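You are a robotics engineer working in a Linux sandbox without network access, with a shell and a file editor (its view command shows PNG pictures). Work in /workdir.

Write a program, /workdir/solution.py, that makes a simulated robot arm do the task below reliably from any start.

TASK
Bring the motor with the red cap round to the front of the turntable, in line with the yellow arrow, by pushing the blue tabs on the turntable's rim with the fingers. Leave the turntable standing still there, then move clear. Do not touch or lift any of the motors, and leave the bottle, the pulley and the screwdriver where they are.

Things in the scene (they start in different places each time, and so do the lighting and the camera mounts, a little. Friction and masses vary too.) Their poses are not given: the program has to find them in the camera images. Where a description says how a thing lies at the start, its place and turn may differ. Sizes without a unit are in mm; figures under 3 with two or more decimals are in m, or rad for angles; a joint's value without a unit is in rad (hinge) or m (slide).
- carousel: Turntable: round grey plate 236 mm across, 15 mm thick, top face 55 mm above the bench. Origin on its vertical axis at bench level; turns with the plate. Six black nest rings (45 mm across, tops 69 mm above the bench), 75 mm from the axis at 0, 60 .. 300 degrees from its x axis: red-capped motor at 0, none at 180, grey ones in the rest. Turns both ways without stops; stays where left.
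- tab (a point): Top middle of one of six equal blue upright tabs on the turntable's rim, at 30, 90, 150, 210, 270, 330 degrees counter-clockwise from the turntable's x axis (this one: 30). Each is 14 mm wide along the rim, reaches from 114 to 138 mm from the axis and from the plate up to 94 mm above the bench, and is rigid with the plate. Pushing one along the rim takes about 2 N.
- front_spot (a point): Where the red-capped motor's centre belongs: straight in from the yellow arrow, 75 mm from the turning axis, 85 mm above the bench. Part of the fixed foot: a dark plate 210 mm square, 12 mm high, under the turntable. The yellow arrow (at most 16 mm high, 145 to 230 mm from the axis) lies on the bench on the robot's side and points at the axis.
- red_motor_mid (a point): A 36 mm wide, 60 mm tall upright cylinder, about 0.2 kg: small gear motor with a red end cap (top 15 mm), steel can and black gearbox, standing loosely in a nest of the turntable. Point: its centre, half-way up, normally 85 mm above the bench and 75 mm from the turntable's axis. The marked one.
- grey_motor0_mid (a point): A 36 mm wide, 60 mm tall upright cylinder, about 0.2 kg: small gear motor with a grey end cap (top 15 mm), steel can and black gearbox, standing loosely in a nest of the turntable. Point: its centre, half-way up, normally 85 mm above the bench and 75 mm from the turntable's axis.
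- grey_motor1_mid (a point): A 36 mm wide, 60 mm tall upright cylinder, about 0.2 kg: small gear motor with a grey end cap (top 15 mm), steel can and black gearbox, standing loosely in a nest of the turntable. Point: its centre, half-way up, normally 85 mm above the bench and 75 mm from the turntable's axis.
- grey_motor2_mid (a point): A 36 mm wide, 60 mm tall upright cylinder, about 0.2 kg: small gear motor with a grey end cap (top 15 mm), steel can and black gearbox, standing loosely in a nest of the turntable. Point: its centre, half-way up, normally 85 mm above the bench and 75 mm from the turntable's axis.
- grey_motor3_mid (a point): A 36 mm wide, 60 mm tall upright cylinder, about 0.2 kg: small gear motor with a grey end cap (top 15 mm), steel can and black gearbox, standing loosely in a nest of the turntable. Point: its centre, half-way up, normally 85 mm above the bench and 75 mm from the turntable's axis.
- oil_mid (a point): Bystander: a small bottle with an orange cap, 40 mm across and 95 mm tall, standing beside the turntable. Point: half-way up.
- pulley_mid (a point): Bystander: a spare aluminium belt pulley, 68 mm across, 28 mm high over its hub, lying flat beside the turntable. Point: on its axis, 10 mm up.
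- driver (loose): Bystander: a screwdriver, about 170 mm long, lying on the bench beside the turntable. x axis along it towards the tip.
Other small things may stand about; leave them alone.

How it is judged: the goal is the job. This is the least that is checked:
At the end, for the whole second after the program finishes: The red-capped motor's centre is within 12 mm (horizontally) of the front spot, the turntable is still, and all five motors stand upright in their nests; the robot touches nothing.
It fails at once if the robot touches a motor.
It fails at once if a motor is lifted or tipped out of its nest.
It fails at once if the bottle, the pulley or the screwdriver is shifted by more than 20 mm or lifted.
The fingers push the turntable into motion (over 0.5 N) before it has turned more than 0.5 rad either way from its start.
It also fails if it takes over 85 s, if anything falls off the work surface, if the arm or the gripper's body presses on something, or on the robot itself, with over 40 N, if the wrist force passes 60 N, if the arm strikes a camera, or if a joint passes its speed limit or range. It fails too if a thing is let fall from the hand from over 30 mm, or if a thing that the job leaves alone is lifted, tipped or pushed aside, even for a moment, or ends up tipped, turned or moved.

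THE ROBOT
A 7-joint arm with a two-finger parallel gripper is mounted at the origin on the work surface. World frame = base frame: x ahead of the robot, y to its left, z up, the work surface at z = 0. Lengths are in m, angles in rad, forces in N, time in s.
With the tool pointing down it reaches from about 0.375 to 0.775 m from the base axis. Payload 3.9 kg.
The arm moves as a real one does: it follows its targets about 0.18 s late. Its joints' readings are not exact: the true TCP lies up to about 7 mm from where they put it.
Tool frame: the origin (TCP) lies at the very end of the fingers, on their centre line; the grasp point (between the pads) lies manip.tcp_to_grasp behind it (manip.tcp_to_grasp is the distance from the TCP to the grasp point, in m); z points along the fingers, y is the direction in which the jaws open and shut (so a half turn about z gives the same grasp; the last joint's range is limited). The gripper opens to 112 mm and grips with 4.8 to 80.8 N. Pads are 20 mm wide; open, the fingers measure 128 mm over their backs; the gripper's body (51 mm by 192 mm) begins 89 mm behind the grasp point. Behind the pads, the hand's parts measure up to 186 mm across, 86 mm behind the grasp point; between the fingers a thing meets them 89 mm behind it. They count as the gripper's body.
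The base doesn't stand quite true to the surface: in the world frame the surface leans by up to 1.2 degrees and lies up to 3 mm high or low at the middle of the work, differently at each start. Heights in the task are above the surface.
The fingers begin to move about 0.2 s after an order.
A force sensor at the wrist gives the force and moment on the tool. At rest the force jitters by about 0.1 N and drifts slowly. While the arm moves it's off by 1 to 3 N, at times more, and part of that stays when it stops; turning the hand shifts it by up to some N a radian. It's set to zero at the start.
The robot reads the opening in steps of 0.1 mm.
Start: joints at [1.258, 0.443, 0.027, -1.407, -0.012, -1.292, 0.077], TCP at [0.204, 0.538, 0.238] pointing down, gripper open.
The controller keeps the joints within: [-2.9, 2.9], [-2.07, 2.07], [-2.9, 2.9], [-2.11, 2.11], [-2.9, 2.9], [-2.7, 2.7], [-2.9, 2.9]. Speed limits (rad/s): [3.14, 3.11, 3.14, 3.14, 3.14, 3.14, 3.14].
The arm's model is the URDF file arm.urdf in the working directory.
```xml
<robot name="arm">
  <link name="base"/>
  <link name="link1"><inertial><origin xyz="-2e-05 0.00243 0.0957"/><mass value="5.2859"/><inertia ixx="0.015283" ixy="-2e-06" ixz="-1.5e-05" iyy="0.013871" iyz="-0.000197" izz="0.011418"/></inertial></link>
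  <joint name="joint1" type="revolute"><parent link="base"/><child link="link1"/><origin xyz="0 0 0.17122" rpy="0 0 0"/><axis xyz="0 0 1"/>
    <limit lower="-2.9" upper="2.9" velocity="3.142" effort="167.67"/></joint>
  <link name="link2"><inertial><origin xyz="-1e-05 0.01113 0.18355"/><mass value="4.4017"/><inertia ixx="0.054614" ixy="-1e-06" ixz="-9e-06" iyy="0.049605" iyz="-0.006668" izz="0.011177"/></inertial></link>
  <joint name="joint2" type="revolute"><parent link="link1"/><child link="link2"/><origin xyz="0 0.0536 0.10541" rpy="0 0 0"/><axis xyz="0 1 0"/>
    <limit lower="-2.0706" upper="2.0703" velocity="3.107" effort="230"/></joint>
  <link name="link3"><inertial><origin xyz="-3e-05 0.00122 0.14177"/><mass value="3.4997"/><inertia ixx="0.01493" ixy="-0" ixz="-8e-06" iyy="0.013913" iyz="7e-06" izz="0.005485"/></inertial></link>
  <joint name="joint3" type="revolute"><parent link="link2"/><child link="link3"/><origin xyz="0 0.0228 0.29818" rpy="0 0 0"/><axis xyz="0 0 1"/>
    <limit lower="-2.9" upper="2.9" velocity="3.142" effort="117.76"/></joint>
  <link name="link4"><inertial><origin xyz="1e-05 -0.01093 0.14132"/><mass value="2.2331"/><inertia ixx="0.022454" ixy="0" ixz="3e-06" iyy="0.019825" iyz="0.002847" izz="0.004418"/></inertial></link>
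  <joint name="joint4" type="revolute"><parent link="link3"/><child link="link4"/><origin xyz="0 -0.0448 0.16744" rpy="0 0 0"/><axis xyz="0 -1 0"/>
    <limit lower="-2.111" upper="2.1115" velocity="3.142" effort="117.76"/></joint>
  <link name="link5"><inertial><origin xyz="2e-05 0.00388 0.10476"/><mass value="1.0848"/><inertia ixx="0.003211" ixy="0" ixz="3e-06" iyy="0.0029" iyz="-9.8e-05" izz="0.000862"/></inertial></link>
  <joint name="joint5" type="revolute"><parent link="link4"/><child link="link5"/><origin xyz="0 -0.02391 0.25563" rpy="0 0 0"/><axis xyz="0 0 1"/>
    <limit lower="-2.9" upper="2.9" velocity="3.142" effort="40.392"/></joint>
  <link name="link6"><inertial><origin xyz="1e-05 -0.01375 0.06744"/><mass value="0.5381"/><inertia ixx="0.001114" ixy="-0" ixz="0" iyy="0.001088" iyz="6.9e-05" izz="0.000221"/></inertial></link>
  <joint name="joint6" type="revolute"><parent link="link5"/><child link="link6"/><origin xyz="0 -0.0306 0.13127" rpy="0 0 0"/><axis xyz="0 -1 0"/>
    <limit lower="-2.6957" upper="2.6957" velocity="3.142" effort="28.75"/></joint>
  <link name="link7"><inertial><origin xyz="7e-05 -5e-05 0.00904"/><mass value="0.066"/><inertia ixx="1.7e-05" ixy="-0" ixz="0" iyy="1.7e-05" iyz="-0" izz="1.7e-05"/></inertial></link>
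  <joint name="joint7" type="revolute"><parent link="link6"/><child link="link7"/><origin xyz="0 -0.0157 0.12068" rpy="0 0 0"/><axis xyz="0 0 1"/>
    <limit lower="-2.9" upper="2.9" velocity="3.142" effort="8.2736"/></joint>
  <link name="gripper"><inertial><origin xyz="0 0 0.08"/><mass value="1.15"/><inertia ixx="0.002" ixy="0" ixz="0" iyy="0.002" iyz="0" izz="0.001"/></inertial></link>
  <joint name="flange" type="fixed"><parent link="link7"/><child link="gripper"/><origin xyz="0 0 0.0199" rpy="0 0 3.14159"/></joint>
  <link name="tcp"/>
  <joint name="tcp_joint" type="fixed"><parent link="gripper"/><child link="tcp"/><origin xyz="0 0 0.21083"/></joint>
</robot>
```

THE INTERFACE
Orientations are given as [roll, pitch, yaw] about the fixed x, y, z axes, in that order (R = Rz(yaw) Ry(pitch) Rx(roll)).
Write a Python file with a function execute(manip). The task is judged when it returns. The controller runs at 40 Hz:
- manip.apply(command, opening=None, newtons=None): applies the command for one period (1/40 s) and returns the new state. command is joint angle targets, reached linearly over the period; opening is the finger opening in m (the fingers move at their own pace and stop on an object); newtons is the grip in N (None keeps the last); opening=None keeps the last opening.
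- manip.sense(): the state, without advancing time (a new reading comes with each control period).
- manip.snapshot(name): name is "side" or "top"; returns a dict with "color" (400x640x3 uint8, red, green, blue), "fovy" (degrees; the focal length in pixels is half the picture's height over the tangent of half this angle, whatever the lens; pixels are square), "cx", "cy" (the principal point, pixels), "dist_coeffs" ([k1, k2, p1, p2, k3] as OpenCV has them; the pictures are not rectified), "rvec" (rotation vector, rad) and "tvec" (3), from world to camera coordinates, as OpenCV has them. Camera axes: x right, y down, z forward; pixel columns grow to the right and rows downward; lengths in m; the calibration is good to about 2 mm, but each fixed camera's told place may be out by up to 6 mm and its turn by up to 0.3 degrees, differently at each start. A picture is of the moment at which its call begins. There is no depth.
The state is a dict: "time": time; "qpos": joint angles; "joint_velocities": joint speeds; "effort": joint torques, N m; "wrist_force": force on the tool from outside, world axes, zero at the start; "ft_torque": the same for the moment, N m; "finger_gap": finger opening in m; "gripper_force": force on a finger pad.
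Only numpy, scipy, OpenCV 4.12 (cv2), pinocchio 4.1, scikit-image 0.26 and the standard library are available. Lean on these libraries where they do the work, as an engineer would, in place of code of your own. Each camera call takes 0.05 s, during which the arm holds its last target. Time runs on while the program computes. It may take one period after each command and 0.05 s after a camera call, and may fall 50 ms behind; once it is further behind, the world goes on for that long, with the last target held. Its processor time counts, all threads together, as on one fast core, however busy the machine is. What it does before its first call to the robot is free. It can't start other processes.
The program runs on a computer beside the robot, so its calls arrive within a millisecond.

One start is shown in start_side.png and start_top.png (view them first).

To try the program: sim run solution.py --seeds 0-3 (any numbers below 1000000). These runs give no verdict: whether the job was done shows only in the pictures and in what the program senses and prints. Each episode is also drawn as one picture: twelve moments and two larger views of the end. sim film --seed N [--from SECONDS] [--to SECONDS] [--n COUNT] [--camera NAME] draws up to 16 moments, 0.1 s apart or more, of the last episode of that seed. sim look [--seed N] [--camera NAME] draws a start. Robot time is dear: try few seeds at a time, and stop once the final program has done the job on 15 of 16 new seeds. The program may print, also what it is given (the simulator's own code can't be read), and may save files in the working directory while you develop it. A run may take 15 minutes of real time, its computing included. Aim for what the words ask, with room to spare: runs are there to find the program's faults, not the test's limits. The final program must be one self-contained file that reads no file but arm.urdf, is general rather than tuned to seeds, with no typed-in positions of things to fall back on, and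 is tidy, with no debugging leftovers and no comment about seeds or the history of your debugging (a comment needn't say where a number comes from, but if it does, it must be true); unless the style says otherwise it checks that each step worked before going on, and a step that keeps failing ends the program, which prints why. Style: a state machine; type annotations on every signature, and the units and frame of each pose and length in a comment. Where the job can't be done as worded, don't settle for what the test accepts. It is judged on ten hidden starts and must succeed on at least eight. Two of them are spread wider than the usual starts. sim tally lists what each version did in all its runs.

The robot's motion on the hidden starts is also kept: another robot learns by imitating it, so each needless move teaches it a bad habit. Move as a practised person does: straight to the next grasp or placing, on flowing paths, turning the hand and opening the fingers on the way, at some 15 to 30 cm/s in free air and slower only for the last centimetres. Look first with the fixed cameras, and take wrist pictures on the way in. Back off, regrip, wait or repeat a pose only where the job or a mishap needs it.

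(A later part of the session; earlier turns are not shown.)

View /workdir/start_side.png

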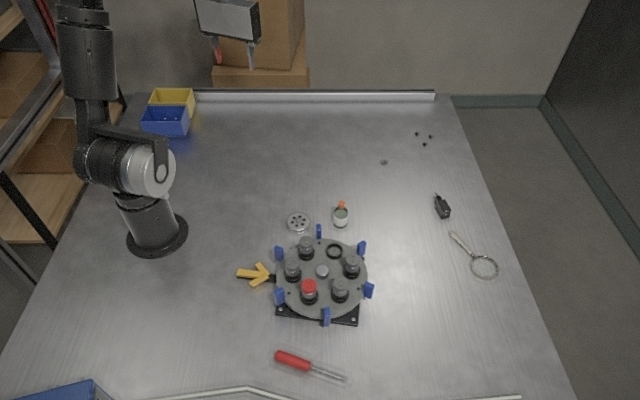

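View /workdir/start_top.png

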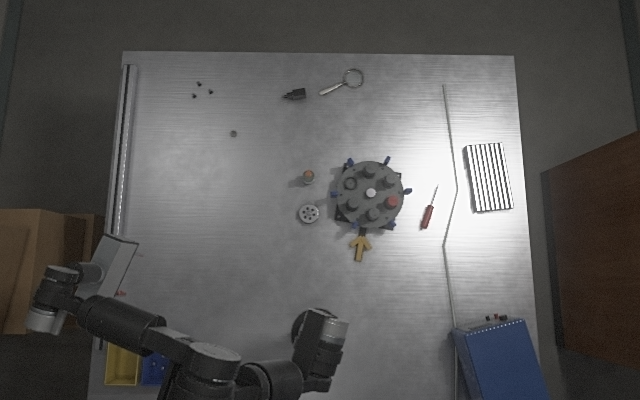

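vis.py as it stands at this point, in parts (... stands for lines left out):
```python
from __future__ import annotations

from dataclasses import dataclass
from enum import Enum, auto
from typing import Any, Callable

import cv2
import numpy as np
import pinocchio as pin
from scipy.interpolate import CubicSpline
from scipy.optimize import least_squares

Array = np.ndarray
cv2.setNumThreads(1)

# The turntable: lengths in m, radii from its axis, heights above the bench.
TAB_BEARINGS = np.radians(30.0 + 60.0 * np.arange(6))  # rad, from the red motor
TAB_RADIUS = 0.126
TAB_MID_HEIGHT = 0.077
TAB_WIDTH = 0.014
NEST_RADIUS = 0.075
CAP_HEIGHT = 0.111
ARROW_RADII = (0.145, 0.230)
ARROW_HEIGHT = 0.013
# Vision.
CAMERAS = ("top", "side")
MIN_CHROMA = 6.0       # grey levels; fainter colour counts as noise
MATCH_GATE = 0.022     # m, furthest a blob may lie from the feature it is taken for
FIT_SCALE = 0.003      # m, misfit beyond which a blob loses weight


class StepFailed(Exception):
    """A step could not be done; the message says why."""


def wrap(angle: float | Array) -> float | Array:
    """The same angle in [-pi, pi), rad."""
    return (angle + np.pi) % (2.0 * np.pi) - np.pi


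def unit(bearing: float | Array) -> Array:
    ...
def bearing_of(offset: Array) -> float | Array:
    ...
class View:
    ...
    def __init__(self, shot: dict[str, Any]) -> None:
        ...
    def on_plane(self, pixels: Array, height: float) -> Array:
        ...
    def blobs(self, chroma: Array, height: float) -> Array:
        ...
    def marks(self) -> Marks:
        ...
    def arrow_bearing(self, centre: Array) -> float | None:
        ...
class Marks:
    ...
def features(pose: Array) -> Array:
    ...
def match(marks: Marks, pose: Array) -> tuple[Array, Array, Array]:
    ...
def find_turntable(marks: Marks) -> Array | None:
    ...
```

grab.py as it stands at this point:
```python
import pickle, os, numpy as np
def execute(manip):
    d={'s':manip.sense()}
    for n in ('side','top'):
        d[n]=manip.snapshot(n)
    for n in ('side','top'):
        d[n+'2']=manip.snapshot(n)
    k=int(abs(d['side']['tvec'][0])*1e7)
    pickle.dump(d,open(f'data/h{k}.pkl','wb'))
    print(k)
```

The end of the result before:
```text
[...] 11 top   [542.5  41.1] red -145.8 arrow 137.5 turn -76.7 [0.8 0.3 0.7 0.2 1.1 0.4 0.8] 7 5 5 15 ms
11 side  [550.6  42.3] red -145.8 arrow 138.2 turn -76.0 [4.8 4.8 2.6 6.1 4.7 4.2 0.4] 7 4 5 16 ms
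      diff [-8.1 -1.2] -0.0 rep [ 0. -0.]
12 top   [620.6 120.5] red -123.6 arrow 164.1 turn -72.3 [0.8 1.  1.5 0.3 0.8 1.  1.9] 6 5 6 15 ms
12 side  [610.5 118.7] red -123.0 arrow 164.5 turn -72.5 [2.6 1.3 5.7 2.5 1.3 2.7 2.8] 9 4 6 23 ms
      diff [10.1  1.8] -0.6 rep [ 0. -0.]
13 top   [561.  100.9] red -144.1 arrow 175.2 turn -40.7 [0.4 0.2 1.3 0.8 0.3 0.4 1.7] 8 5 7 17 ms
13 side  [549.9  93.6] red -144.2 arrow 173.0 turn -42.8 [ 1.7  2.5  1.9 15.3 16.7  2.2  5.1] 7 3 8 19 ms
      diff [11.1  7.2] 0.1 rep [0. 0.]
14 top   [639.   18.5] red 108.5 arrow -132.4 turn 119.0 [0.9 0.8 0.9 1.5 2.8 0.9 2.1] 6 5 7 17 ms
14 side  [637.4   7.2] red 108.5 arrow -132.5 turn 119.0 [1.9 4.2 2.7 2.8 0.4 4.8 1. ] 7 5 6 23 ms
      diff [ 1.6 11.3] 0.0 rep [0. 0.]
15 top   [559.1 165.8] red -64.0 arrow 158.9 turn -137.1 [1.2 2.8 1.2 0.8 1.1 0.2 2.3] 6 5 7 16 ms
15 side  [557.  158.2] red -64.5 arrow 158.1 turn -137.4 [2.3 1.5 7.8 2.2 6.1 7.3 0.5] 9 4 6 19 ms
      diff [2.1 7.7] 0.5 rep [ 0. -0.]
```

```bash
cd /workdir; python - <<'E'
v=open('vis.py').read()
head='''"""Turn the turntable by one of its tabs until the red-capped motor faces the yellow arrow.

The fixed cameras find the turntable and the arrow. The shut fingers come down behind a tab and
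sweep it round the rim in one stroke; pictures taken near the end say where the stroke must stop.

Units are m, rad, s and N. "World" is the robot's base frame. A bearing is an angle about world z,
counter-clockwise from world x. A hand pose is [x, y, z (m), yaw (rad)] of the TCP in the world,
with the fingers pointing down; yaw is the bearing of the tool's x axis.
"""
'''
v=v.replace("from scipy.interpolate import CubicSpline\n","").replace("Any, Callable","Any, Callable")
v=v.replace('''

class StepFailed''','''CAMERA_WEIGHTS = {"top": 0.6, "side": 0.4}  # share of each camera in the axis' position

# The stroke: lengths in m, along the rim where not said otherwise.
PUSH_RADIUS = 0.128    # TCP from the axis
PUSH_HEIGHT = 0.073    # TCP, world z: between the plate and the tabs' tops
HOVER_HEIGHT = 0.19    # TCP, world z: well above the motors and the bystanders
CONTACT_OFFSET = TAB_WIDTH / 2.0 + 0.009  # TCP behind the tab's middle when they touch
ENTRY_GAP = 0.020      # room left between fingers and tab on the way down
LOOK_AHEAD = 0.025     # pictures are taken this far before the stroke's expected end
OVERRUN = 0.030        # the stroke may go on this far beyond its expected end
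REACH = (0.385, 0.765)  # TCP from the base axis

# Pace.
PERIOD = 0.025         # s
FREE_SPEED = 0.30      # m/s
SWEEP_SPEED = 0.16     # m/s
SLOW_SPEED = 0.06      # m/s, meeting the tab and ending the stroke
YAW_SPEED = 1.5        # rad/s
ACCELERATION = 0.5     # m/s^2, gentle enough that the turntable does not coast ahead
JOINT_MARGIN = 0.1     # rad kept from each joint limit

# Checks.
STOP_TOLERANCE = np.radians(1.0)  # rad, turn still missing at which a stroke ends
DONE_TOLERANCE = np.radians(4.0)  # rad, about 5 mm at the motor
FORCE_LIMIT = 18.0     # N, change of the wrist force that means the hand is blocked
GRIP = 20.0            # N, holds the fingers shut
MAX_FAILURES = 3
MAX_STROKES = 4


class StepFailed''')
body='''

class Turntable:
    """What the cameras say about the turntable. Each picture is read against the axis as its own
    camera sees it, so that the cameras' placement errors drop out of the bearings."""

    def __init__(self, views: dict[str, View]) -> None:
        poses = {name: find_turntable(view.marks()) for name, view in views.items()}
        self.axes = {name: pose[:2] for name, pose in poses.items() if pose is not None}  # m, world xy
        if not self.axes:
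            raise StepFailed("no camera shows the turntable's tabs and red cap")
        weights = [CAMERA_WEIGHTS[name] for name in self.axes]
        self.centre = np.average(list(self.axes.values()), axis=0, weights=weights)  # m, world xy
        # The top camera comes first: in the side picture the turntable can hide part of the arrow.
        arrows = (views[name].arrow_bearing(axis) for name, axis in self.axes.items())
        self.front = next((arrow for arrow in arrows if arrow is not None), None)  # rad, world bearing
        if self.front is None:
            raise StepFailed("no camera shows the yellow arrow")
        self.red = float(poses[next(iter(self.axes))][2])  # rad, world bearing of the red motor
        self.side_bearing = bearing_of(views["side"].position[:2] - self.centre)  # rad, of the side camera

    def missing_turn(self) -> float:
        """Shortest turn (rad, counter-clockwise) that brings the red motor to the front."""
        return float(wrap(self.front - self.red))

    def measure(self, name: str, marks: Marks, expected: float) -> tuple[Array, bool]:
        """The red motor's bearing (rad, world) by each feature that camera name shows, and whether the cap
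        is among them. Tabs alone repeat every 60 degrees; expected (rad, world bearing) settles that."""
        if name not in self.axes:
            return np.empty(0), False
        tabs, caps = marks.tabs - self.axes[name], marks.caps - self.axes[name]
        tabs = tabs[np.abs(np.linalg.norm(tabs, axis=1) - TAB_RADIUS) < 3.0 * FIT_SCALE]
        caps = caps[np.abs(np.linalg.norm(caps, axis=1) - NEST_RADIUS) < 3.0 * FIT_SCALE]
        by_cap = expected + wrap(bearing_of(caps) - expected) if len(caps) == 1 else np.empty(0)
        rough = by_cap[0] if len(by_cap) else expected
        by_tabs = rough + wrap(6.0 * (bearing_of(tabs) - TAB_BEARINGS[0] - rough)) / 6.0
        return np.append(by_tabs, by_cap), len(by_cap) == 1


def consensus(bearings: Array) -> float | None:
    """Robust mean of bearings (rad, world); None unless at least two, and most of them, agree."""
    if len(bearings) < 2:
        return None
    middle = np.median(bearings)
    agreeing = bearings[np.abs(bearings - middle) < np.radians(2.5)]
    return float(agreeing.mean()) if len(agreeing) >= max(2, len(bearings) / 2) else None


class Kinematics:
    """The arm's model, for a hand that points down."""

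    def __init__(self) -> None:
        self.model = pin.buildModelFromUrdf("arm.urdf")
        self.data = self.model.createData()
        self.tcp = self.model.getFrameId("tcp")

    def pose(self, joints: Array) -> Array:
        """Hand pose (m, rad; world) at the joint angles (rad)."""
        pin.framesForwardKinematics(self.model, self.data, joints)
        frame = self.data.oMf[self.tcp]
        return np.append(frame.translation, bearing_of(frame.rotation[:2, 0]))

    def solve(self, pose: Array, seed: Array) -> Array | None:
        """Joint angles (rad) near seed for a hand pose (m, rad; world); None if it is out of reach.
        Joint 3 stays as it is in seed, which keeps the elbow up."""
        rotation = pin.rpy.rpyToMatrix(np.pi, 0.0, pose[3])
        free = [0, 1, 3, 4, 5, 6]
        joints = seed.copy()
        for _ in range(20):
            pin.framesForwardKinematics(self.model, self.data, joints)
            frame = self.data.oMf[self.tcp]
            error = np.append(pose[:3] - frame.translation, pin.log3(rotation @ frame.rotation.T))
            if np.linalg.norm(error) < 1e-5:
                return joints
            jacobian = pin.computeFrameJacobian(self.model, self.data, joints, self.tcp, pin.LOCAL_WORLD_ALIGNED)
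            joints[free] += np.clip(np.linalg.lstsq(jacobian[:, free], error, rcond=1e-4)[0], -0.3, 0.3)
        return None

    def can_follow(self, poses: Array, joints: Array) -> bool:
        """Whether the hand poses (m, rad; world) can be passed in turn from joints (rad), inside the limits."""
        for pose in poses:
            joints = self.solve(pose, joints)
            if joints is None or np.any(np.abs(joints) > self.model.upperPositionLimit - JOINT_MARGIN):
                return False
        return True


def line(start: Array, end: Array) -> Array:
    """Points about 2 mm apart from start up to, but without, end (m, world xyz)."""
    return np.linspace(start, end, int(np.linalg.norm(end - start) / 0.002) + 1, endpoint=False)


def bend(start: Array, corner: Array, end: Array) -> Array:
    """Points of a parabola from start up to, but without, end that rounds off corner (m, world xyz)."""
    count = int((np.linalg.norm(corner - start) + np.linalg.norm(end - corner)) / 0.002) + 2
    share = np.linspace(0.0, 1.0, count, endpoint=False)[:, None]
    return (1.0 - share) ** 2 * start + 2.0 * share * (1.0 - share) * corner + share ** 2 * end


def distances(points: Array) -> Array:
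    """Distance (m) along the path to each of its points (m, world xyz)."""
    return np.append(0.0, np.cumsum(np.linalg.norm(np.diff(points, axis=0), axis=1)))


class Route:
    """A path of hand poses (m, rad; world) with the speed (m/s) allowed at each."""

    def __init__(self, poses: Array, speeds: Array) -> None:
        self.poses = poses
        self.stations = distances(poses[:, :3])  # m along the path
        slopes = np.gradient(poses, self.stations, axis=0)
        curvature = np.linalg.norm(np.gradient(slopes[:, :3], self.stations, axis=0), axis=1)  # 1/m
        speeds = np.minimum(speeds, np.sqrt(1.5 * ACCELERATION / (curvature + 1e-6)))
        speeds = np.minimum(speeds, YAW_SPEED / (np.abs(slopes[:, 3]) + 1e-6))
        braking = 2.0 * ACCELERATION * self.stations
        self.speeds = np.sqrt(np.minimum.accumulate((speeds ** 2 + braking)[::-1])[::-1] - braking)
        self.station = 0.0             # m along the path, as commanded
        self.speed = 0.0               # m/s
        self.end = self.stations[-1]   # m along the path, where to stop

    def advance(self) -> Array:
        """Go on by one period; the hand pose (m, rad; world) to command."""
        left = max(self.end - self.station, 0.0)
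        allowed = min(np.interp(self.station, self.stations, self.speeds), np.sqrt(2.0 * ACCELERATION * left))
        self.speed = min(self.speed + ACCELERATION * PERIOD, allowed)
        self.station += min(self.speed * PERIOD, left)
        return np.array([np.interp(self.station, self.stations, column) for column in self.poses.T])


@dataclass
class Stroke:
    """One push along the rim. Its progress is the distance (m) the TCP has come round from entry."""
    centre: Array  # m, world xy of the turntable's axis
    tab: float     # rad, world bearing of the tab before the push
    turn: float    # rad, counter-clockwise

    @property
    def sense(self) -> float:
        """+1 for a counter-clockwise push, -1 for a clockwise one."""
        return float(np.copysign(1.0, self.turn))

    @property
    def entry(self) -> float:
        """World bearing (rad) at which the fingers come down."""
        return self.tab - self.sense * (CONTACT_OFFSET + ENTRY_GAP) / PUSH_RADIUS

    @property
    def length(self) -> float:
        """Progress (m) at which the push is expected to end."""
        return ENTRY_GAP + abs(self.turn) * PUSH_RADIUS

    def bearing(self, progress: float | Array) -> float | Array:
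        """World bearing (rad) of the TCP from the axis at progress (m)."""
        return self.entry + self.sense * progress / PUSH_RADIUS

    def point(self, progress: float | Array) -> Array:
        """World xyz (m) of the TCP at progress (m)."""
        flat = self.centre + PUSH_RADIUS * unit(self.bearing(progress))
        return np.insert(flat, 2, PUSH_HEIGHT, axis=-1)

    def progress(self, position: Array) -> float:
        """Progress (m) of a TCP at position (m, world xy)."""
        middle = self.length / 2.0
        return middle + self.sense * PUSH_RADIUS * wrap(bearing_of(position - self.centre) - self.bearing(middle))

    def route(self, start: Array, entry_yaw: float) -> Route:
        """From the hand pose start (m, rad; world) over the rim, down behind the tab with entry_yaw
        (rad, world), and round the rim with the backs of the fingers square to the tab."""
        rounding = 0.012  # m, of the corner between going down and going round
        foot = self.point(0.0)
        hover, plumb, low = (np.append(foot[:2], z) for z in (HOVER_HEIGHT, 0.125, PUSH_HEIGHT + rounding))
        span = np.linalg.norm(start[:3] - hover)
        swing = hover + (start[:3] - hover) * min(0.8, 0.15 / max(span, 1e-6))
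        over = np.vstack([line(start[:3], swing), bend(swing, hover, plumb)])
        down = np.vstack([line(plumb, low), bend(low, foot, self.point(rounding))])
        progress = np.arange(rounding, self.length + OVERRUN, 0.002)

        share = distances(over) / distances(over)[-1]
        yaw_over = start[3] + (entry_yaw - start[3]) * share ** 2 * (3.0 - 2.0 * share)
        progress_down = np.linalg.norm(down[:, :2] - foot[:2], axis=1)
        yaw_rim = entry_yaw + self.sense * np.append(progress_down, progress) / PUSH_RADIUS

        slow = (progress < ENTRY_GAP + 0.008) | (progress > self.length - LOOK_AHEAD)
        speeds = np.concatenate([np.full(len(over), FREE_SPEED), np.full(len(down), 2.0 * SLOW_SPEED),
                                 np.where(slow, SLOW_SPEED, SWEEP_SPEED)])
        points = np.vstack([over, down, self.point(progress)])
        return Route(np.column_stack([points, np.append(yaw_over, yaw_rim)]), speeds)

    def station(self, route: Route, progress: float) -> float:
        """Distance (m) along this stroke's route at which progress (m) is reached."""
        return route.stations[-1] - self.progress(route.poses[-1, :2]) + progress


def ranked_strokes(table: Turntable, hand: Array) -> list[Stroke]:
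    """The strokes within reach that would do the job, best first, for a TCP now at hand (m, world xy).
    Good ones are short and do not end between the side camera and the turntable."""
    costed = []
    for spoke in TAB_BEARINGS:
        stroke = Stroke(table.centre, table.red + spoke, table.missing_turn())
        reach = np.linalg.norm(stroke.point(np.linspace(0.0, stroke.length, 30))[:, :2], axis=1)
        beyond = max(REACH[0] - reach.min(), reach.max() - REACH[1], 0.0)
        hiding = max(np.cos(stroke.bearing(stroke.length) - table.side_bearing), 0.0)
        costed.append((np.linalg.norm(stroke.point(0.0)[:2] - hand) + 0.3 * hiding + 20.0 * beyond, stroke))
    return [stroke for _, stroke in sorted(costed, key=lambda pair: pair[0])]


def exit_route(start: Array, stroke: Stroke) -> Route:
    """From the hand pose start (m, rad; world): off the tab, up, and outwards as far as the reach allows."""
    bearing = bearing_of(start[:2] - stroke.centre)
    back = start[:2] - 0.006 * stroke.sense * unit(bearing + np.pi / 2.0)
    away = back + 0.06 * unit(bearing)
    away *= np.clip(np.linalg.norm(away), *REACH) / np.linalg.norm(away)
    free = np.append(back, start[2] + 0.035)
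    top = max(HOVER_HEIGHT, free[2] + 0.03)
    end = np.append(away, top + 0.02)
    points = np.vstack([bend(start[:3], np.append(back, start[2] + 0.008), free),
                        bend(free, np.append(back, top), end), end])
    return Route(np.column_stack([points, np.full(len(points), start[3])]), np.full(len(points), FREE_SPEED))


class State(Enum):
    SURVEY = auto()
    PLAN = auto()
    APPROACH = auto()
    SWEEP = auto()
    ALIGN = auto()
    WITHDRAW = auto()
    VERIFY = auto()
    DONE = auto()
    FAILED = auto()


class Job:
    """The state machine. Each step returns the next state or raises StepFailed."""

    table: Turntable
    stroke: Stroke
    route: Route

    def __init__(self, manip: Any) -> None:
        self.manip = manip
        self.kinematics = Kinematics()
        self.command = np.array(manip.sense()["qpos"])  # rad, the last joint targets
        self.rest_force = np.zeros(3)                   # N, world: wrist reading with nothing touched
        self.strokes = 0

    def run(self) -> None:
        """Step through the states until the job is done or a step keeps failing."""
        # For each state: its step, and the state to go on from if the step fails.
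        steps: dict[State, tuple[Callable[[], State], State]] = {
            State.SURVEY: (self.survey, State.SURVEY),
            State.PLAN: (self.plan, State.FAILED),
            State.APPROACH: (self.approach, State.WITHDRAW),
            State.SWEEP: (self.sweep, State.WITHDRAW),
            State.ALIGN: (self.align, State.WITHDRAW),
            State.WITHDRAW: (self.withdraw, State.FAILED),
            State.VERIFY: (self.verify, State.VERIFY),
        }
        failures = dict.fromkeys(steps, 0)
        state = State.SURVEY
        while state in steps:
            step, fallback = steps[state]
            try:
                state = step()
            except StepFailed as reason:
                print(f"{state.name} failed: {reason}")
                failures[state] += 1
                if failures[state] >= MAX_FAILURES:
                    self.strokes = MAX_STROKES  # no further stroke, but the hand still withdraws
                    fallback = State.FAILED if fallback is state else fallback
                state = fallback
        print("Done: the red motor is at the front." if state is State.DONE else "Gave up.")

    def hand(self) -> Array:
        """Hand pose (m, rad; world) by the joint readings."""
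        return self.kinematics.pose(np.array(self.manip.sense()["qpos"]))

    def send(self, guarded: bool = True) -> None:
        """Hold or move to self.command for one period; if guarded, stop at once when the hand is blocked."""
        reading = self.manip.apply(self.command, opening=0.0, newtons=GRIP)
        force = np.linalg.norm(reading["wrist_force"] - self.rest_force)
        if guarded and force > FORCE_LIMIT:
            self.command = np.array(reading["qpos"])
            raise StepFailed(f"the hand met {force:.0f} N")

    def travel(self, station: float, guarded: bool = True) -> None:
        """Follow the route until the command has come to station (m along it), or to its end."""
        while self.route.station < min(station, self.route.end) - 1e-6:
            joints = self.kinematics.solve(self.route.advance(), self.command)
            if joints is None:
                raise StepFailed("the path leaves the arm's reach")
            self.command = joints
            self.send(guarded)

    def settle(self, slack: float, guarded: bool = True) -> None:
        """Let the lagging arm come within slack (m) of its last target, for at most 0.6 s."""
        target = self.kinematics.pose(self.command)[:3]
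        for _ in range(round(0.6 / PERIOD)):
            if np.linalg.norm(self.hand()[:3] - target) < slack:
                return
            self.send(guarded)

    def survey(self) -> State:
        """Find the turntable and the arrow while the arm is out of the way."""
        self.table = Turntable({name: View(self.manip.snapshot(name)) for name in CAMERAS})
        return State.PLAN if abs(self.table.missing_turn()) > DONE_TOLERANCE else State.DONE

    def plan(self) -> State:
        """Choose the tab, and of the two ways round for the hand the nearer one that the joints allow."""
        missing = np.degrees(self.table.missing_turn())
        if self.strokes >= MAX_STROKES:
            raise StepFailed(f"still {missing:.1f} degrees off, and no tries are left")
        self.strokes += 1
        start = self.kinematics.pose(self.command)
        for stroke in ranked_strokes(self.table, start[:2]):
            twist = wrap(2.0 * (stroke.entry - start[3])) / 2.0
            for change in (twist, twist - np.copysign(np.pi, twist)):
                route = stroke.route(start, start[3] + change)
                if self.kinematics.can_follow(route.poses[::10], self.command):
                    self.stroke, self.route = stroke, route
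                    route.end = stroke.station(route, stroke.length)
                    print(f"Turning the table by {missing:.1f} degrees.")
                    return State.APPROACH
        raise StepFailed("no tab can be pushed within the arm's reach")

    def approach(self) -> State:
        """Shut the fingers on the way to the rim, and check that they are shut before they go down."""
        self.rest_force = np.array(self.manip.sense()["wrist_force"])
        self.travel(self.route.stations[np.argmax(self.route.poses[:, 2] < 0.135)])
        if self.manip.sense()["finger_gap"] > 0.005:
            raise StepFailed("the fingers have not shut")
        return State.SWEEP

    def sweep(self) -> State:
        """Go down behind the tab and push it round until the end of the stroke is near."""
        self.rest_force = np.array(self.manip.sense()["wrist_force"])
        self.travel(self.stroke.station(self.route, max(self.stroke.length - LOOK_AHEAD, ENTRY_GAP)))
        return State.ALIGN

    def stop_progress(self) -> float:
        """Progress (m) at which the red motor will be at the front, from one picture per camera, each
        paired with where the fingers were just then. Too short if the fingers are not on the tab yet."""
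        stroke, stops = self.stroke, []
        for name in CAMERAS:
            progress = stroke.progress(self.hand()[:2])
            marks = View(self.manip.snapshot(name)).marks()
            expected = self.table.red + stroke.sense * max(progress - ENTRY_GAP, 0.0) / PUSH_RADIUS
            bearings, _ = self.table.measure(name, marks, expected)
            missing = stroke.sense * wrap(self.table.front - bearings)
            stops.extend(missing + progress / PUSH_RADIUS)
            self.travel(self.route.station + 2.0 * SLOW_SPEED * PERIOD)
        stop = consensus(np.array(stops))
        return np.nan if stop is None else stop * PUSH_RADIUS

    def align(self) -> State:
        """Finish the stroke by sight."""
        for look in range(8):
            stop = self.stop_progress()
            if np.isnan(stop):
                break
            if stop > self.stroke.length + OVERRUN:
                raise StepFailed("the turntable has not followed the fingers")
            end = self.stroke.station(self.route, stop)
            if look > 0 and end - self.route.station < STOP_TOLERANCE * PUSH_RADIUS:
                break
            self.route.end = min(end, self.route.stations[-1])
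            self.travel(self.route.end)
        self.travel(self.route.end)
        self.settle(0.001)
        return State.WITHDRAW

    def withdraw(self) -> State:
        """Take the fingers off the tab and move clear."""
        start = self.kinematics.pose(self.command)
        pushed = max(self.stroke.progress(start[:2]) - ENTRY_GAP, 0.0) if start[2] < 0.1 else 0.0  # m
        self.table.red += self.stroke.sense * pushed / PUSH_RADIUS
        self.route = exit_route(start, self.stroke)
        self.travel(self.route.end, guarded=False)
        return State.VERIFY

    def verify(self) -> State:
        """See where the red motor stands now that the hand is clear."""
        seen = [self.table.measure(name, View(self.manip.snapshot(name)).marks(), self.table.red)
                for name in CAMERAS]
        red = consensus(np.concatenate([bearings for bearings, _ in seen]))
        if red is None or not any(cap for _, cap in seen):
            raise StepFailed("the cameras do not show the red cap and the tabs")
        self.table.red = red
        missing = self.table.missing_turn()
        print(f"The red motor is {abs(missing) * NEST_RADIUS * 1000.0:.1f} mm from the front spot.")
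        return State.DONE if abs(missing) < DONE_TOLERANCE else State.PLAN


def execute(manip: Any) -> None:
    """Bring the red-capped motor round to the yellow arrow."""
    Job(manip).run()
'''
open('solution.py','w').write(head+v+body)
E
cat > mkdbg.py <<'E'
src=open('solution.py').read()
src+='''

import pickle
class Spy:
    def __init__(s,m): s.m=m; s.log=[]; s.shots=[]
    def sense(s): return s.m.sense()
    def apply(s,c,**k):
        r=s.m.apply(c,**k); s.log.append((c.copy(),r)); return r
    def snapshot(s,n):
        st=s.m.sense(); r=s.m.snapshot(n); s.shots.append((n,st,r)); return r
_c=consensus
def consensus(b):
    r=_c(b); print('   cons',r and round(np.degrees(r),1),np.round(np.degrees(b-(r or 0)),1)); return r
def execute(manip):
    s=Spy(manip); j=Job(s); j.run(); n=len(s.log); t=manip.sense()['time']
    print('t',t,'centre',j.table.centre,'len deg',np.degrees(j.stroke.length/PUSH_RADIUS),'entry',np.degrees(wrap(j.stroke.entry)))
    k=int(abs(s.shots[0][2]['tvec'][0])*1e7)
    pickle.dump((s.log,s.shots,j.table.centre,j.table.front),open(f'data/r{k}.pkl','wb')); print('file',k)
'''
open('dbg.py','w').write(src)
E
python mkdbg.py
cat > t3.py <<'E'
import pickle,time
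from solution import *
class Fake:
    def __init__(s,d): s.d=d; s.q=d['s']['qpos'].copy(); s.Q=[s.q]
    def sense(s): return dict(qpos=s.q,wrist_force=np.zeros(3),finger_gap=0)
    def apply(s,c,**k): s.q=c; s.Q.append(c); return s.sense()
    def snapshot(s,n): return s.d[n]
for i in range(16):
    f=Fake(pickle.load(open(f'data/s{i}.pkl','rb'))); j=Job(f); j.survey(); t=time.process_time(); j.plan(); t=time.process_time()-t; j.approach(); j.sweep(); j.travel(9); j.withdraw()
    Q=np.array(f.Q); print(i,'plan ms',round(t*1e3),'T',len(Q)/40,'entry',np.degrees(wrap(j.stroke.entry)).round(),'qd',np.abs(np.diff(Q,axis=0)).max(0).round(3)*40,'max',np.abs(Q).max(0).round(2))
E
python t3.py
```

```text
Turning the table by 115.8 degrees.
0 plan ms 11 T 6.825 entry 176.0 qd [0.76 0.44 0.   0.72 0.   0.68 1.48] max [1.26 0.94 0.03 1.93 0.02 1.6  2.47]
Turning the table by -154.9 degrees.
1 plan ms 5 T 6.575 entry 139.0 qd [0.64 0.32 0.   0.92 0.   0.72 1.68] max [1.26 0.87 0.03 1.86 0.02 1.53 2.06]
Turning the table by -55.5 degrees.
2 plan ms 4 T 5.65 entry 105.0 qd [0.72 0.36 0.   0.6  0.   0.68 1.2 ] max [1.26 0.65 0.03 1.92 0.02 1.32 1.82]
Turning the table by -85.1 degrees.
3 plan ms 5 T 6.15 entry 135.0 qd [0.76 0.36 0.   0.68 0.   0.68 1.48] max [1.26 0.74 0.03 1.94 0.02 1.4  2.4 ]
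Turning the table by -89.0 degrees.
4 plan ms 4 T 5.625 entry 108.0 qd [0.56 0.32 0.   0.56 0.   0.6  1.16] max [1.26 0.96 0.03 1.57 0.02 1.6  1.48]
Turning the table by -52.7 degrees.
5 plan ms 4 T 5.375 entry 94.0 qd [0.64 0.32 0.   0.76 0.   0.72 1.12] max [1.26 0.74 0.03 1.73 0.02 1.42 1.39]
Turning the table by -132.4 degrees.
6 plan ms 9 T 6.2 entry 116.0 qd [0.64 0.28 0.   0.8  0.   0.72 1.32] max [1.26 0.74 0.03 1.86 0.02 1.42 1.62]
Turning the table by 90.1 degrees.
7 plan ms 5 T 5.975 entry 45.0 qd [0.52 0.44 0.   0.52 0.   0.6  1.28] max [1.26 0.86 0.03 1.78 0.02 1.33 2.07]
Turning the table by -144.4 degrees.
8 plan ms 4 T 6.225 entry 136.0 qd [0.64 0.28 0.   0.8  0.   0.72 1.76] max [1.26 0.76 0.03 1.93 0.02 1.44 1.89]
Turning the table by 63.4 degrees.
9 plan ms 8 T 5.95 entry 90.0 qd [0.6  0.52 0.   0.44 0.04 0.68 1.52] max [1.26 0.57 0.03 2.   0.02 1.29 1.66]
Turning the table by 84.4 degrees.
10 plan ms 8 T 6.35 entry 74.0 qd [0.56 0.52 0.   0.52 0.04 0.64 1.52] max [1.26 0.68 0.03 1.96 0.02 1.29 2.05]
Turning the table by -76.7 degrees.
11 plan ms 4 T 5.45 entry 140.0 qd [0.68 0.28 0.   0.68 0.   0.68 1.72] max [1.26 0.71 0.03 1.94 0.02 1.38 2.08]
Turning the table by -72.3 degrees.
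12 plan ms 4 T 5.375 entry 163.0 qd [0.6  0.28 0.   0.6  0.   0.68 1.36] max [1.26 0.8  0.03 1.78 0.02 1.44 2.24]
Turning the table by -40.7 degrees.
13 plan ms 4 T 4.825 entry 142.0 qd [0.64 0.28 0.   0.48 0.   0.64 1.8 ] max [1.26 0.64 0.03 1.87 0.02 1.29 2.02]
Turning the table by 119.0 degrees.
14 plan ms 17 T 6.45 entry -178.0 qd [0.68 0.32 0.   0.88 0.   0.72 1.52] max [1.26 0.94 0.03 1.83 0.02 1.6  2.39]
Turning the table by -137.1 degrees.
15 plan ms 8 T 6.075 entry 162.0 qd [0.6  0.36 0.   1.04 0.   0.76 2.08] max [1.26 0.94 0.03 1.89 0.02 1.6  2.3 ]
```

```bash
cd /workdir; sim run dbg.py --seeds 0-2; ls pics
```

```text
seed 0: ran (8.85 s)
  peaks (forces smoothed over 0.04 s; joint_speed as a share of its limit): {'wrist_N': 4.14, 'joint_speed': 0.45}
  printed:
    Turning the table by 115.8 degrees.
       cons 121.7 [ 0.3 -0.5  1.1 -0.9  1.8 -0.2  0.  -1.6]
       cons 121.2 [ 0.3 -0.4  1.1 -0.2  1.9 -1.1 -0.1 -1.6]
       cons 159.3 [ 0.   0.8 -0.8 -0.3 -0.4  0.5 -1.5  0.1  1.6]
    The red motor is 1.1 mm from the front spot.
    Done: the red motor is at the front.
    t 7.55 centre [ 0.62689205 -0.15339455] len deg 124.7857563988991 entry 176.45898707800004
    file 35702
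seed 1: ran (8.77 s)
  peaks (forces smoothed over 0.04 s; joint_speed as a share of its limit): {'wrist_N': 3.65, 'joint_speed': 0.53}
  printed:
    Turning the table by -154.9 degrees.
       cons 167.2 [ 0.6  2.   0.5  0.1 -0.1  0.6 -1.3  0.8 -1.1 -1.   0.3 -0.7 -0.9]
       cons 166.3 [ 0.7 -0.   0.8  0.3 -1.4 -2.8  0.6  0.4 -1.4]
       cons -183.3 [ 0.5  0.8 -0.3  2.3 -0.3  0.2 -2.4 -0.3 -0.   0.2 -0.8]
    The red motor is 1.3 mm from the front spot.
    Done: the red motor is at the front.
    t 7.475 centre [0.57137405 0.0471753 ] len deg 163.86123601854038 entry 138.66771280069094
    file 271910
seed 2: ran (7.55 s)
  peaks (forces smoothed over 0.04 s; joint_speed as a share of its limit): {'wrist_N': 3.32, 'joint_speed': 0.36}
  printed:
    Turning the table by -55.5 degrees.
       cons 63.8 [-0.4 -0.8 -0.2 -0.3  0.8 -0.6  1.   0.  -1.  -0.3 -0.2  2.2]
       cons 64.6 [-0.2 -0.4 -0.3 -0.8  0.2  1.  -0.1  1.1 -1.2 -1.8  0.   0.2  2.4]
       cons 125.0 [-0.4 -0.1 -0.3  0.7 -0.9  0.   0.9  1.3 -0.7 -2.  -0.3 -0.1  2. ]
    The red motor is 1.9 mm from the front spot.
    Done: the red motor is at the front.
    t 6.25 centre [ 0.50284233 -0.15851375] len deg 64.46200995956634 entry 105.2230441218645
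    file 368791
seed 0 drawn, picture: /workdir/pics/film_19_0.png
seed 1 drawn, picture: /workdir/pics/film_19_1.png
seed 2 drawn, picture: /workdir/pics/film_19_2.png
3 run
film_19_0.png
film_19_1.png
film_19_2.png
look_1.png
look_2.png
```

View /workdir/pics/film_19_1.png

```bash
cd /workdir; cat > t4.py <<'E'
import pickle,sys
from solution import *
np.set_printoptions(precision=1,suppress=True,linewidth=200)
K=Kinematics(); ims=[]
for k in sys.argv[1:]:
    log,shots,c,front=pickle.load(open(f'data/r{k}.pkl','rb'))
    if k==sys.argv[1]:
      for i in range(0,len(log),5):
        cmd,r=log[i]; p=K.pose(r['qpos']); pc=K.pose(cmd); p0=K.pose(log[max(i-1,0)][1]['qpos'])
        print('%.2f'%r['time'],'r %.0f/%.0f b %.1f/%.1f z %.0f/%.0f v %.0f'%(np.linalg.norm(p[:2]-c)*1e3,np.linalg.norm(pc[:2]-c)*1e3,np.degrees(bearing_of(p[:2]-c)),np.degrees(bearing_of(pc[:2]-c)),p[2]*1e3,pc[2]*1e3,np.linalg.norm(p-p0*[1,1,1,0]-[0,0,0,p[3]])*4e4),r['wrist_force'],round(r['finger_gap'],4))
    print([(n,s['time']) for n,s,_ in shots])
    row=[]
    for n,s,d in (shots[2],shots[3],shots[-2],shots[-1]):
        v=View(d); u=cv2.projectPoints(np.array([[*c,.08]]),d['rvec'],d['tvec'],v.matrix,v.distortion)[0].ravel().astype(int)
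        row.append(cv2.resize(np.pad(d['color'],((80,80),(80,80),(0,0)))[u[1]:u[1]+160,u[0]:u[0]+160,::-1],None,fx=3,fy=3,interpolation=cv2.INTER_CUBIC))
    ims.append(np.hstack(row))
cv2.imwrite('a.png',np.vstack(ims))
E
python t4.py 271910 35702 368791
```

View /workdir/a.png

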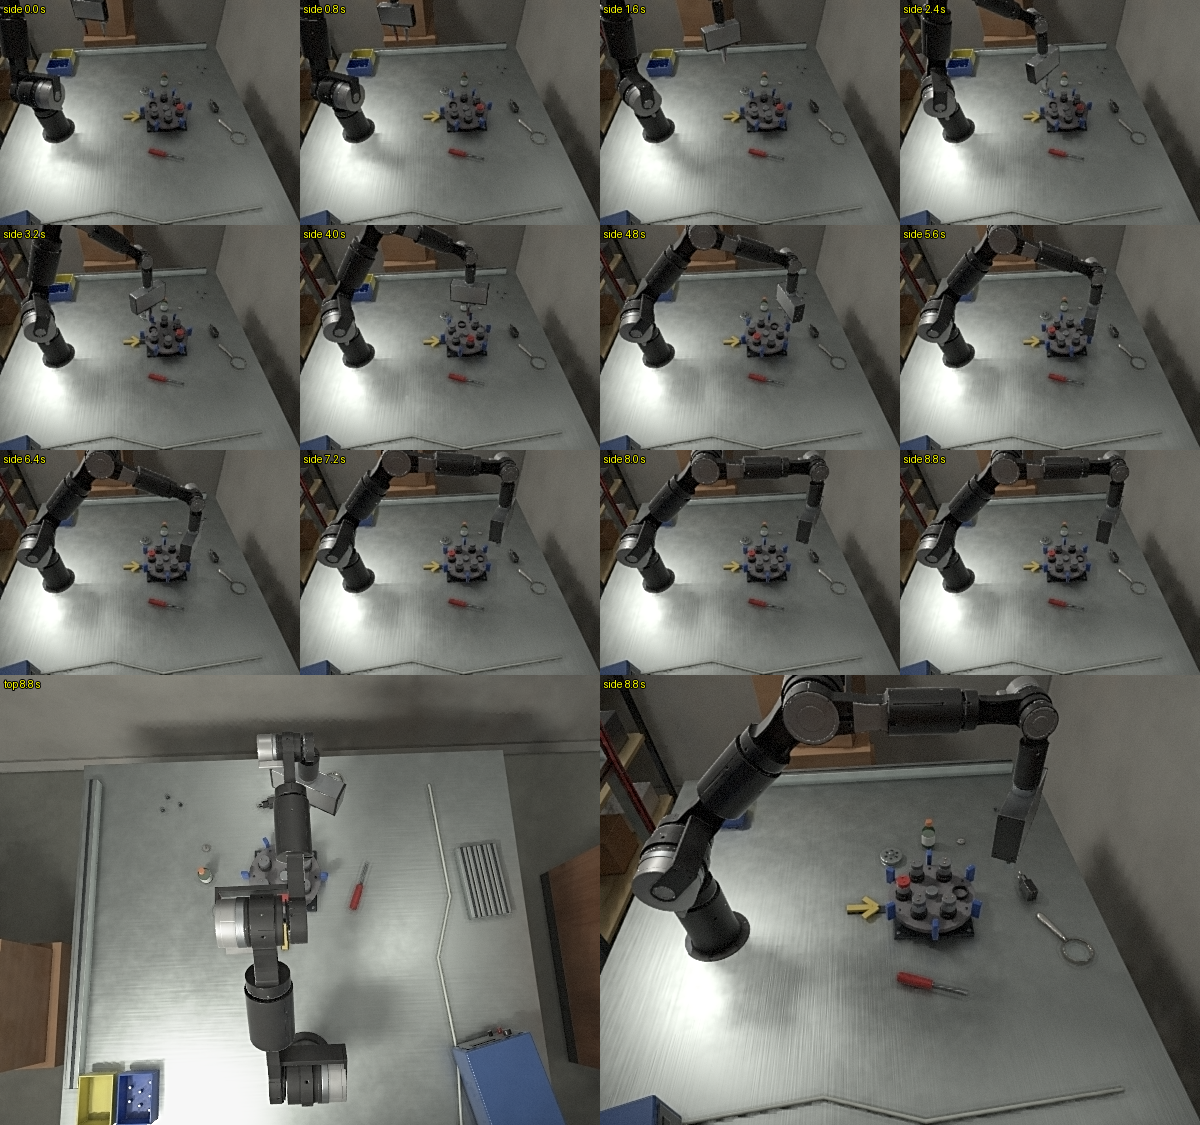

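```text
0.12 r 613/613 b 126.9/126.9 z 238/238 v 0 [ 0.1  0.3 -0.1] 0.1121
0.25 r 613/607 b 126.9/126.9 z 238/237 v 0 [-0.   0.  -0.3] 0.1121
0.38 r 611/593 b 126.9/127.0 z 237/236 v 53 [-0.8  0.8 -0.5] 0.107
0.50 r 599/571 b 127.0/127.1 z 235/234 v 124 [-0.3  1.1  0.4] 0.0925
0.62 r 579/541 b 127.1/127.3 z 234/231 v 180 [-0.2  1.2 -0. ] 0.0769
0.75 r 552/505 b 127.2/127.6 z 232/227 v 239 [ 0.2  1.4 -1.3] 0.0613
0.88 r 518/468 b 127.4/127.8 z 229/224 v 286 [ 0.1  0.7 -0.1] 0.0456
1.00 r 482/431 b 127.6/128.2 z 225/220 v 299 [0.7 0.5 0.9] 0.0301
1.12 r 444/393 b 127.9/128.6 z 222/216 v 301 [ 0.9  1.3 -0.3] 0.0144
1.25 r 407/356 b 128.3/129.1 z 218/213 v 299 [1.6 1.6 0.3] 0.0018
1.38 r 370/319 b 128.7/129.7 z 215/209 v 300 [2.2 3.  0.4] 0.0004
1.50 r 333/282 b 129.3/130.5 z 211/205 v 300 [ 1.8  2.8 -0.4] 0.0004
1.62 r 296/245 b 130.0/131.5 z 207/201 v 300 [ 1.6  4.2 -0.8] 0.0004
1.75 r 259/209 b 130.8/132.9 z 205/194 v 297 [ 1.7  4.4 -0.6] 0.0004
1.88 r 222/174 b 131.8/134.7 z 201/182 v 297 [2.3 5.2 1.4] 0.0004
2.00 r 187/146 b 133.3/136.8 z 192/164 v 294 [2.1 4.9 0.1] 0.0004
2.12 r 157/131 b 135.1/138.3 z 176/143 v 259 [2.  5.4 0.5] 0.0004
2.25 r 137/128 b 136.8/138.7 z 156/124 v 204 [ 3.3  5.1 -0.3] 0.0004
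2.38 r 130/128 b 137.8/138.7 z 137/109 v 151 [2.2 5.4 0. ] 0.0004
2.50 r 128/128 b 137.9/138.7 z 120/94 v 124 [ 2.1  5.7 -0. ] 0.0004
2.62 r 128/128 b 137.8/138.3 z 105/80 v 128 [1.9 5.9 0.6] 0.0004
2.75 r 127/128 b 137.9/134.6 z 88/73 v 124 [1.8 5.1 0.1] 0.0004
2.88 r 127/128 b 137.6/131.0 z 76/73 v 77 [ 1.4  5.2 -1.1] 0.0004
3.00 r 126/128 b 134.6/127.6 z 72/73 v 77 [ 1.3  4.7 -0.3] 0.0004
3.12 r 125/128 b 130.2/122.9 z 72/73 v 67 [2.2 4.5 0.3] 0.0004
3.25 r 125/128 b 126.4/114.9 z 72/73 v 90 [-0.6  4.9 -0.7] 0.0004
3.38 r 125/128 b 119.4/106.0 z 72/73 v 141 [-1.5  4.3 -1.1] 0.0004
3.50 r 124/128 b 110.6/97.0 z 72/73 v 157 [-1.   4.4 -0.9] 0.0004
3.62 r 125/128 b 101.6/88.1 z 72/73 v 157 [ 0.3 -0.  -1.2] 0.0004
3.75 r 127/128 b 92.7/79.1 z 72/73 v 156 [ 0.5  0.8 -1. ] 0.0004
3.88 r 128/128 b 83.8/70.2 z 72/73 v 161 [-1.3  3.2 -2.2] 0.0004
4.00 r 128/128 b 74.8/61.2 z 72/73 v 160 [-1.3  3.4 -1.4] 0.0004
4.12 r 128/128 b 65.8/52.3 z 72/73 v 160 [-1.5  2.4 -0.5] 0.0004
4.25 r 128/128 b 56.9/43.3 z 72/73 v 160 [-1.6  1.9 -0.6] 0.0004
4.38 r 128/128 b 48.0/34.4 z 72/73 v 160 [-1.2  2.4  0.7] 0.0004
4.50 r 128/128 b 39.1/25.4 z 72/73 v 159 [-1.8  2.8  0.7] 0.0004
4.62 r 128/128 b 30.1/16.5 z 72/73 v 164 [-1.1  2.2 -0. ] 0.0004
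4.75 r 128/128 b 21.0/7.5 z 72/73 v 160 [-2.   2.5  0.5] 0.0004
4.88 r 128/128 b 12.0/-1.5 z 72/73 v 161 [-2.3  2.4  0.3] 0.0004
5.00 r 128/128 b 3.0/-9.9 z 72/73 v 160 [-3.8  1.7  0.6] 0.0004
5.17 r 128/128 b -8.6/-14.9 z 70/73 v 422 [-5.   0.8  1.5] 0.0004
5.35 r 127/128 b -14.3/-18.3 z 67/73 v 39 [-5.5  1.8  1.8] 0.0004
5.47 r 127/128 b -16.7/-21.6 z 68/73 v 49 [-4.6  2.7  0.9] 0.0004
5.60 r 127/128 b -19.9/-25.0 z 68/73 v 59 [-4.7  3.   0.2] 0.0004
5.72 r 127/128 b -23.3/-28.2 z 68/73 v 60 [-4.6  2.7  0.3] 0.0004
5.95 r 127/128 b -28.0/-28.6 z 68/73 v 25 [-6.7  2.9 -1.8] 0.0004
6.08 r 127/128 b -28.4/-28.6 z 70/73 v 16 [-6.6  3.1 -1. ] 0.0004
6.20 r 127/128 b -28.4/-28.6 z 72/73 v 11 [-7.2  3.8 -1.3] 0.0004
6.33 r 128/128 b -28.4/-28.3 z 72/74 v 4 [-7.   3.7 -1.6] 0.0004
6.45 r 128/128 b -28.4/-27.0 z 73/81 v 5 [-7.1  3.4 -1.6] 0.0004
6.58 r 128/128 b -28.5/-26.0 z 77/96 v 60 [-7.1  3.5 -2. ] 0.0004
6.70 r 129/128 b -28.3/-25.9 z 90/120 v 137 [-8.1  0.1 -0.3] 0.0004
6.83 r 130/133 b -27.6/-26.0 z 111/151 v 193 [-7.8  2.2 -1.2] 0.0004
6.95 r 133/147 b -27.1/-26.2 z 140/181 v 253 [-9.   1.9 -0.1] 0.0004
7.08 r 143/165 b -25.7/-26.5 z 173/198 v 301 [-7.8  2.5  1.5] 0.0004
7.20 r 159/179 b -25.4/-26.7 z 199/207 v 205 [-7.9  1.9  0.8] 0.0004
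7.33 r 174/187 b -25.8/-26.7 z 211/210 v 123 [-7.3  1.1  0.6] 0.0004
[('top', 0.0), ('side', 0.05), ('top', 5.1), ('side', 5.2), ('top', 5.775), ('side', 5.825), ('top', 7.375), ('side', 7.425)]
[('top', 0.0), ('side', 0.05), ('top', 5.425), ('side', 5.525), ('top', 5.85), ('side', 5.9), ('top', 7.45), ('side', 7.5)]
[('top', 0.0), ('side', 0.05), ('top', 4.2), ('side', 4.3), ('top', 4.7), ('side', 4.75), ('top', 6.15), ('side', 6.2)]
```

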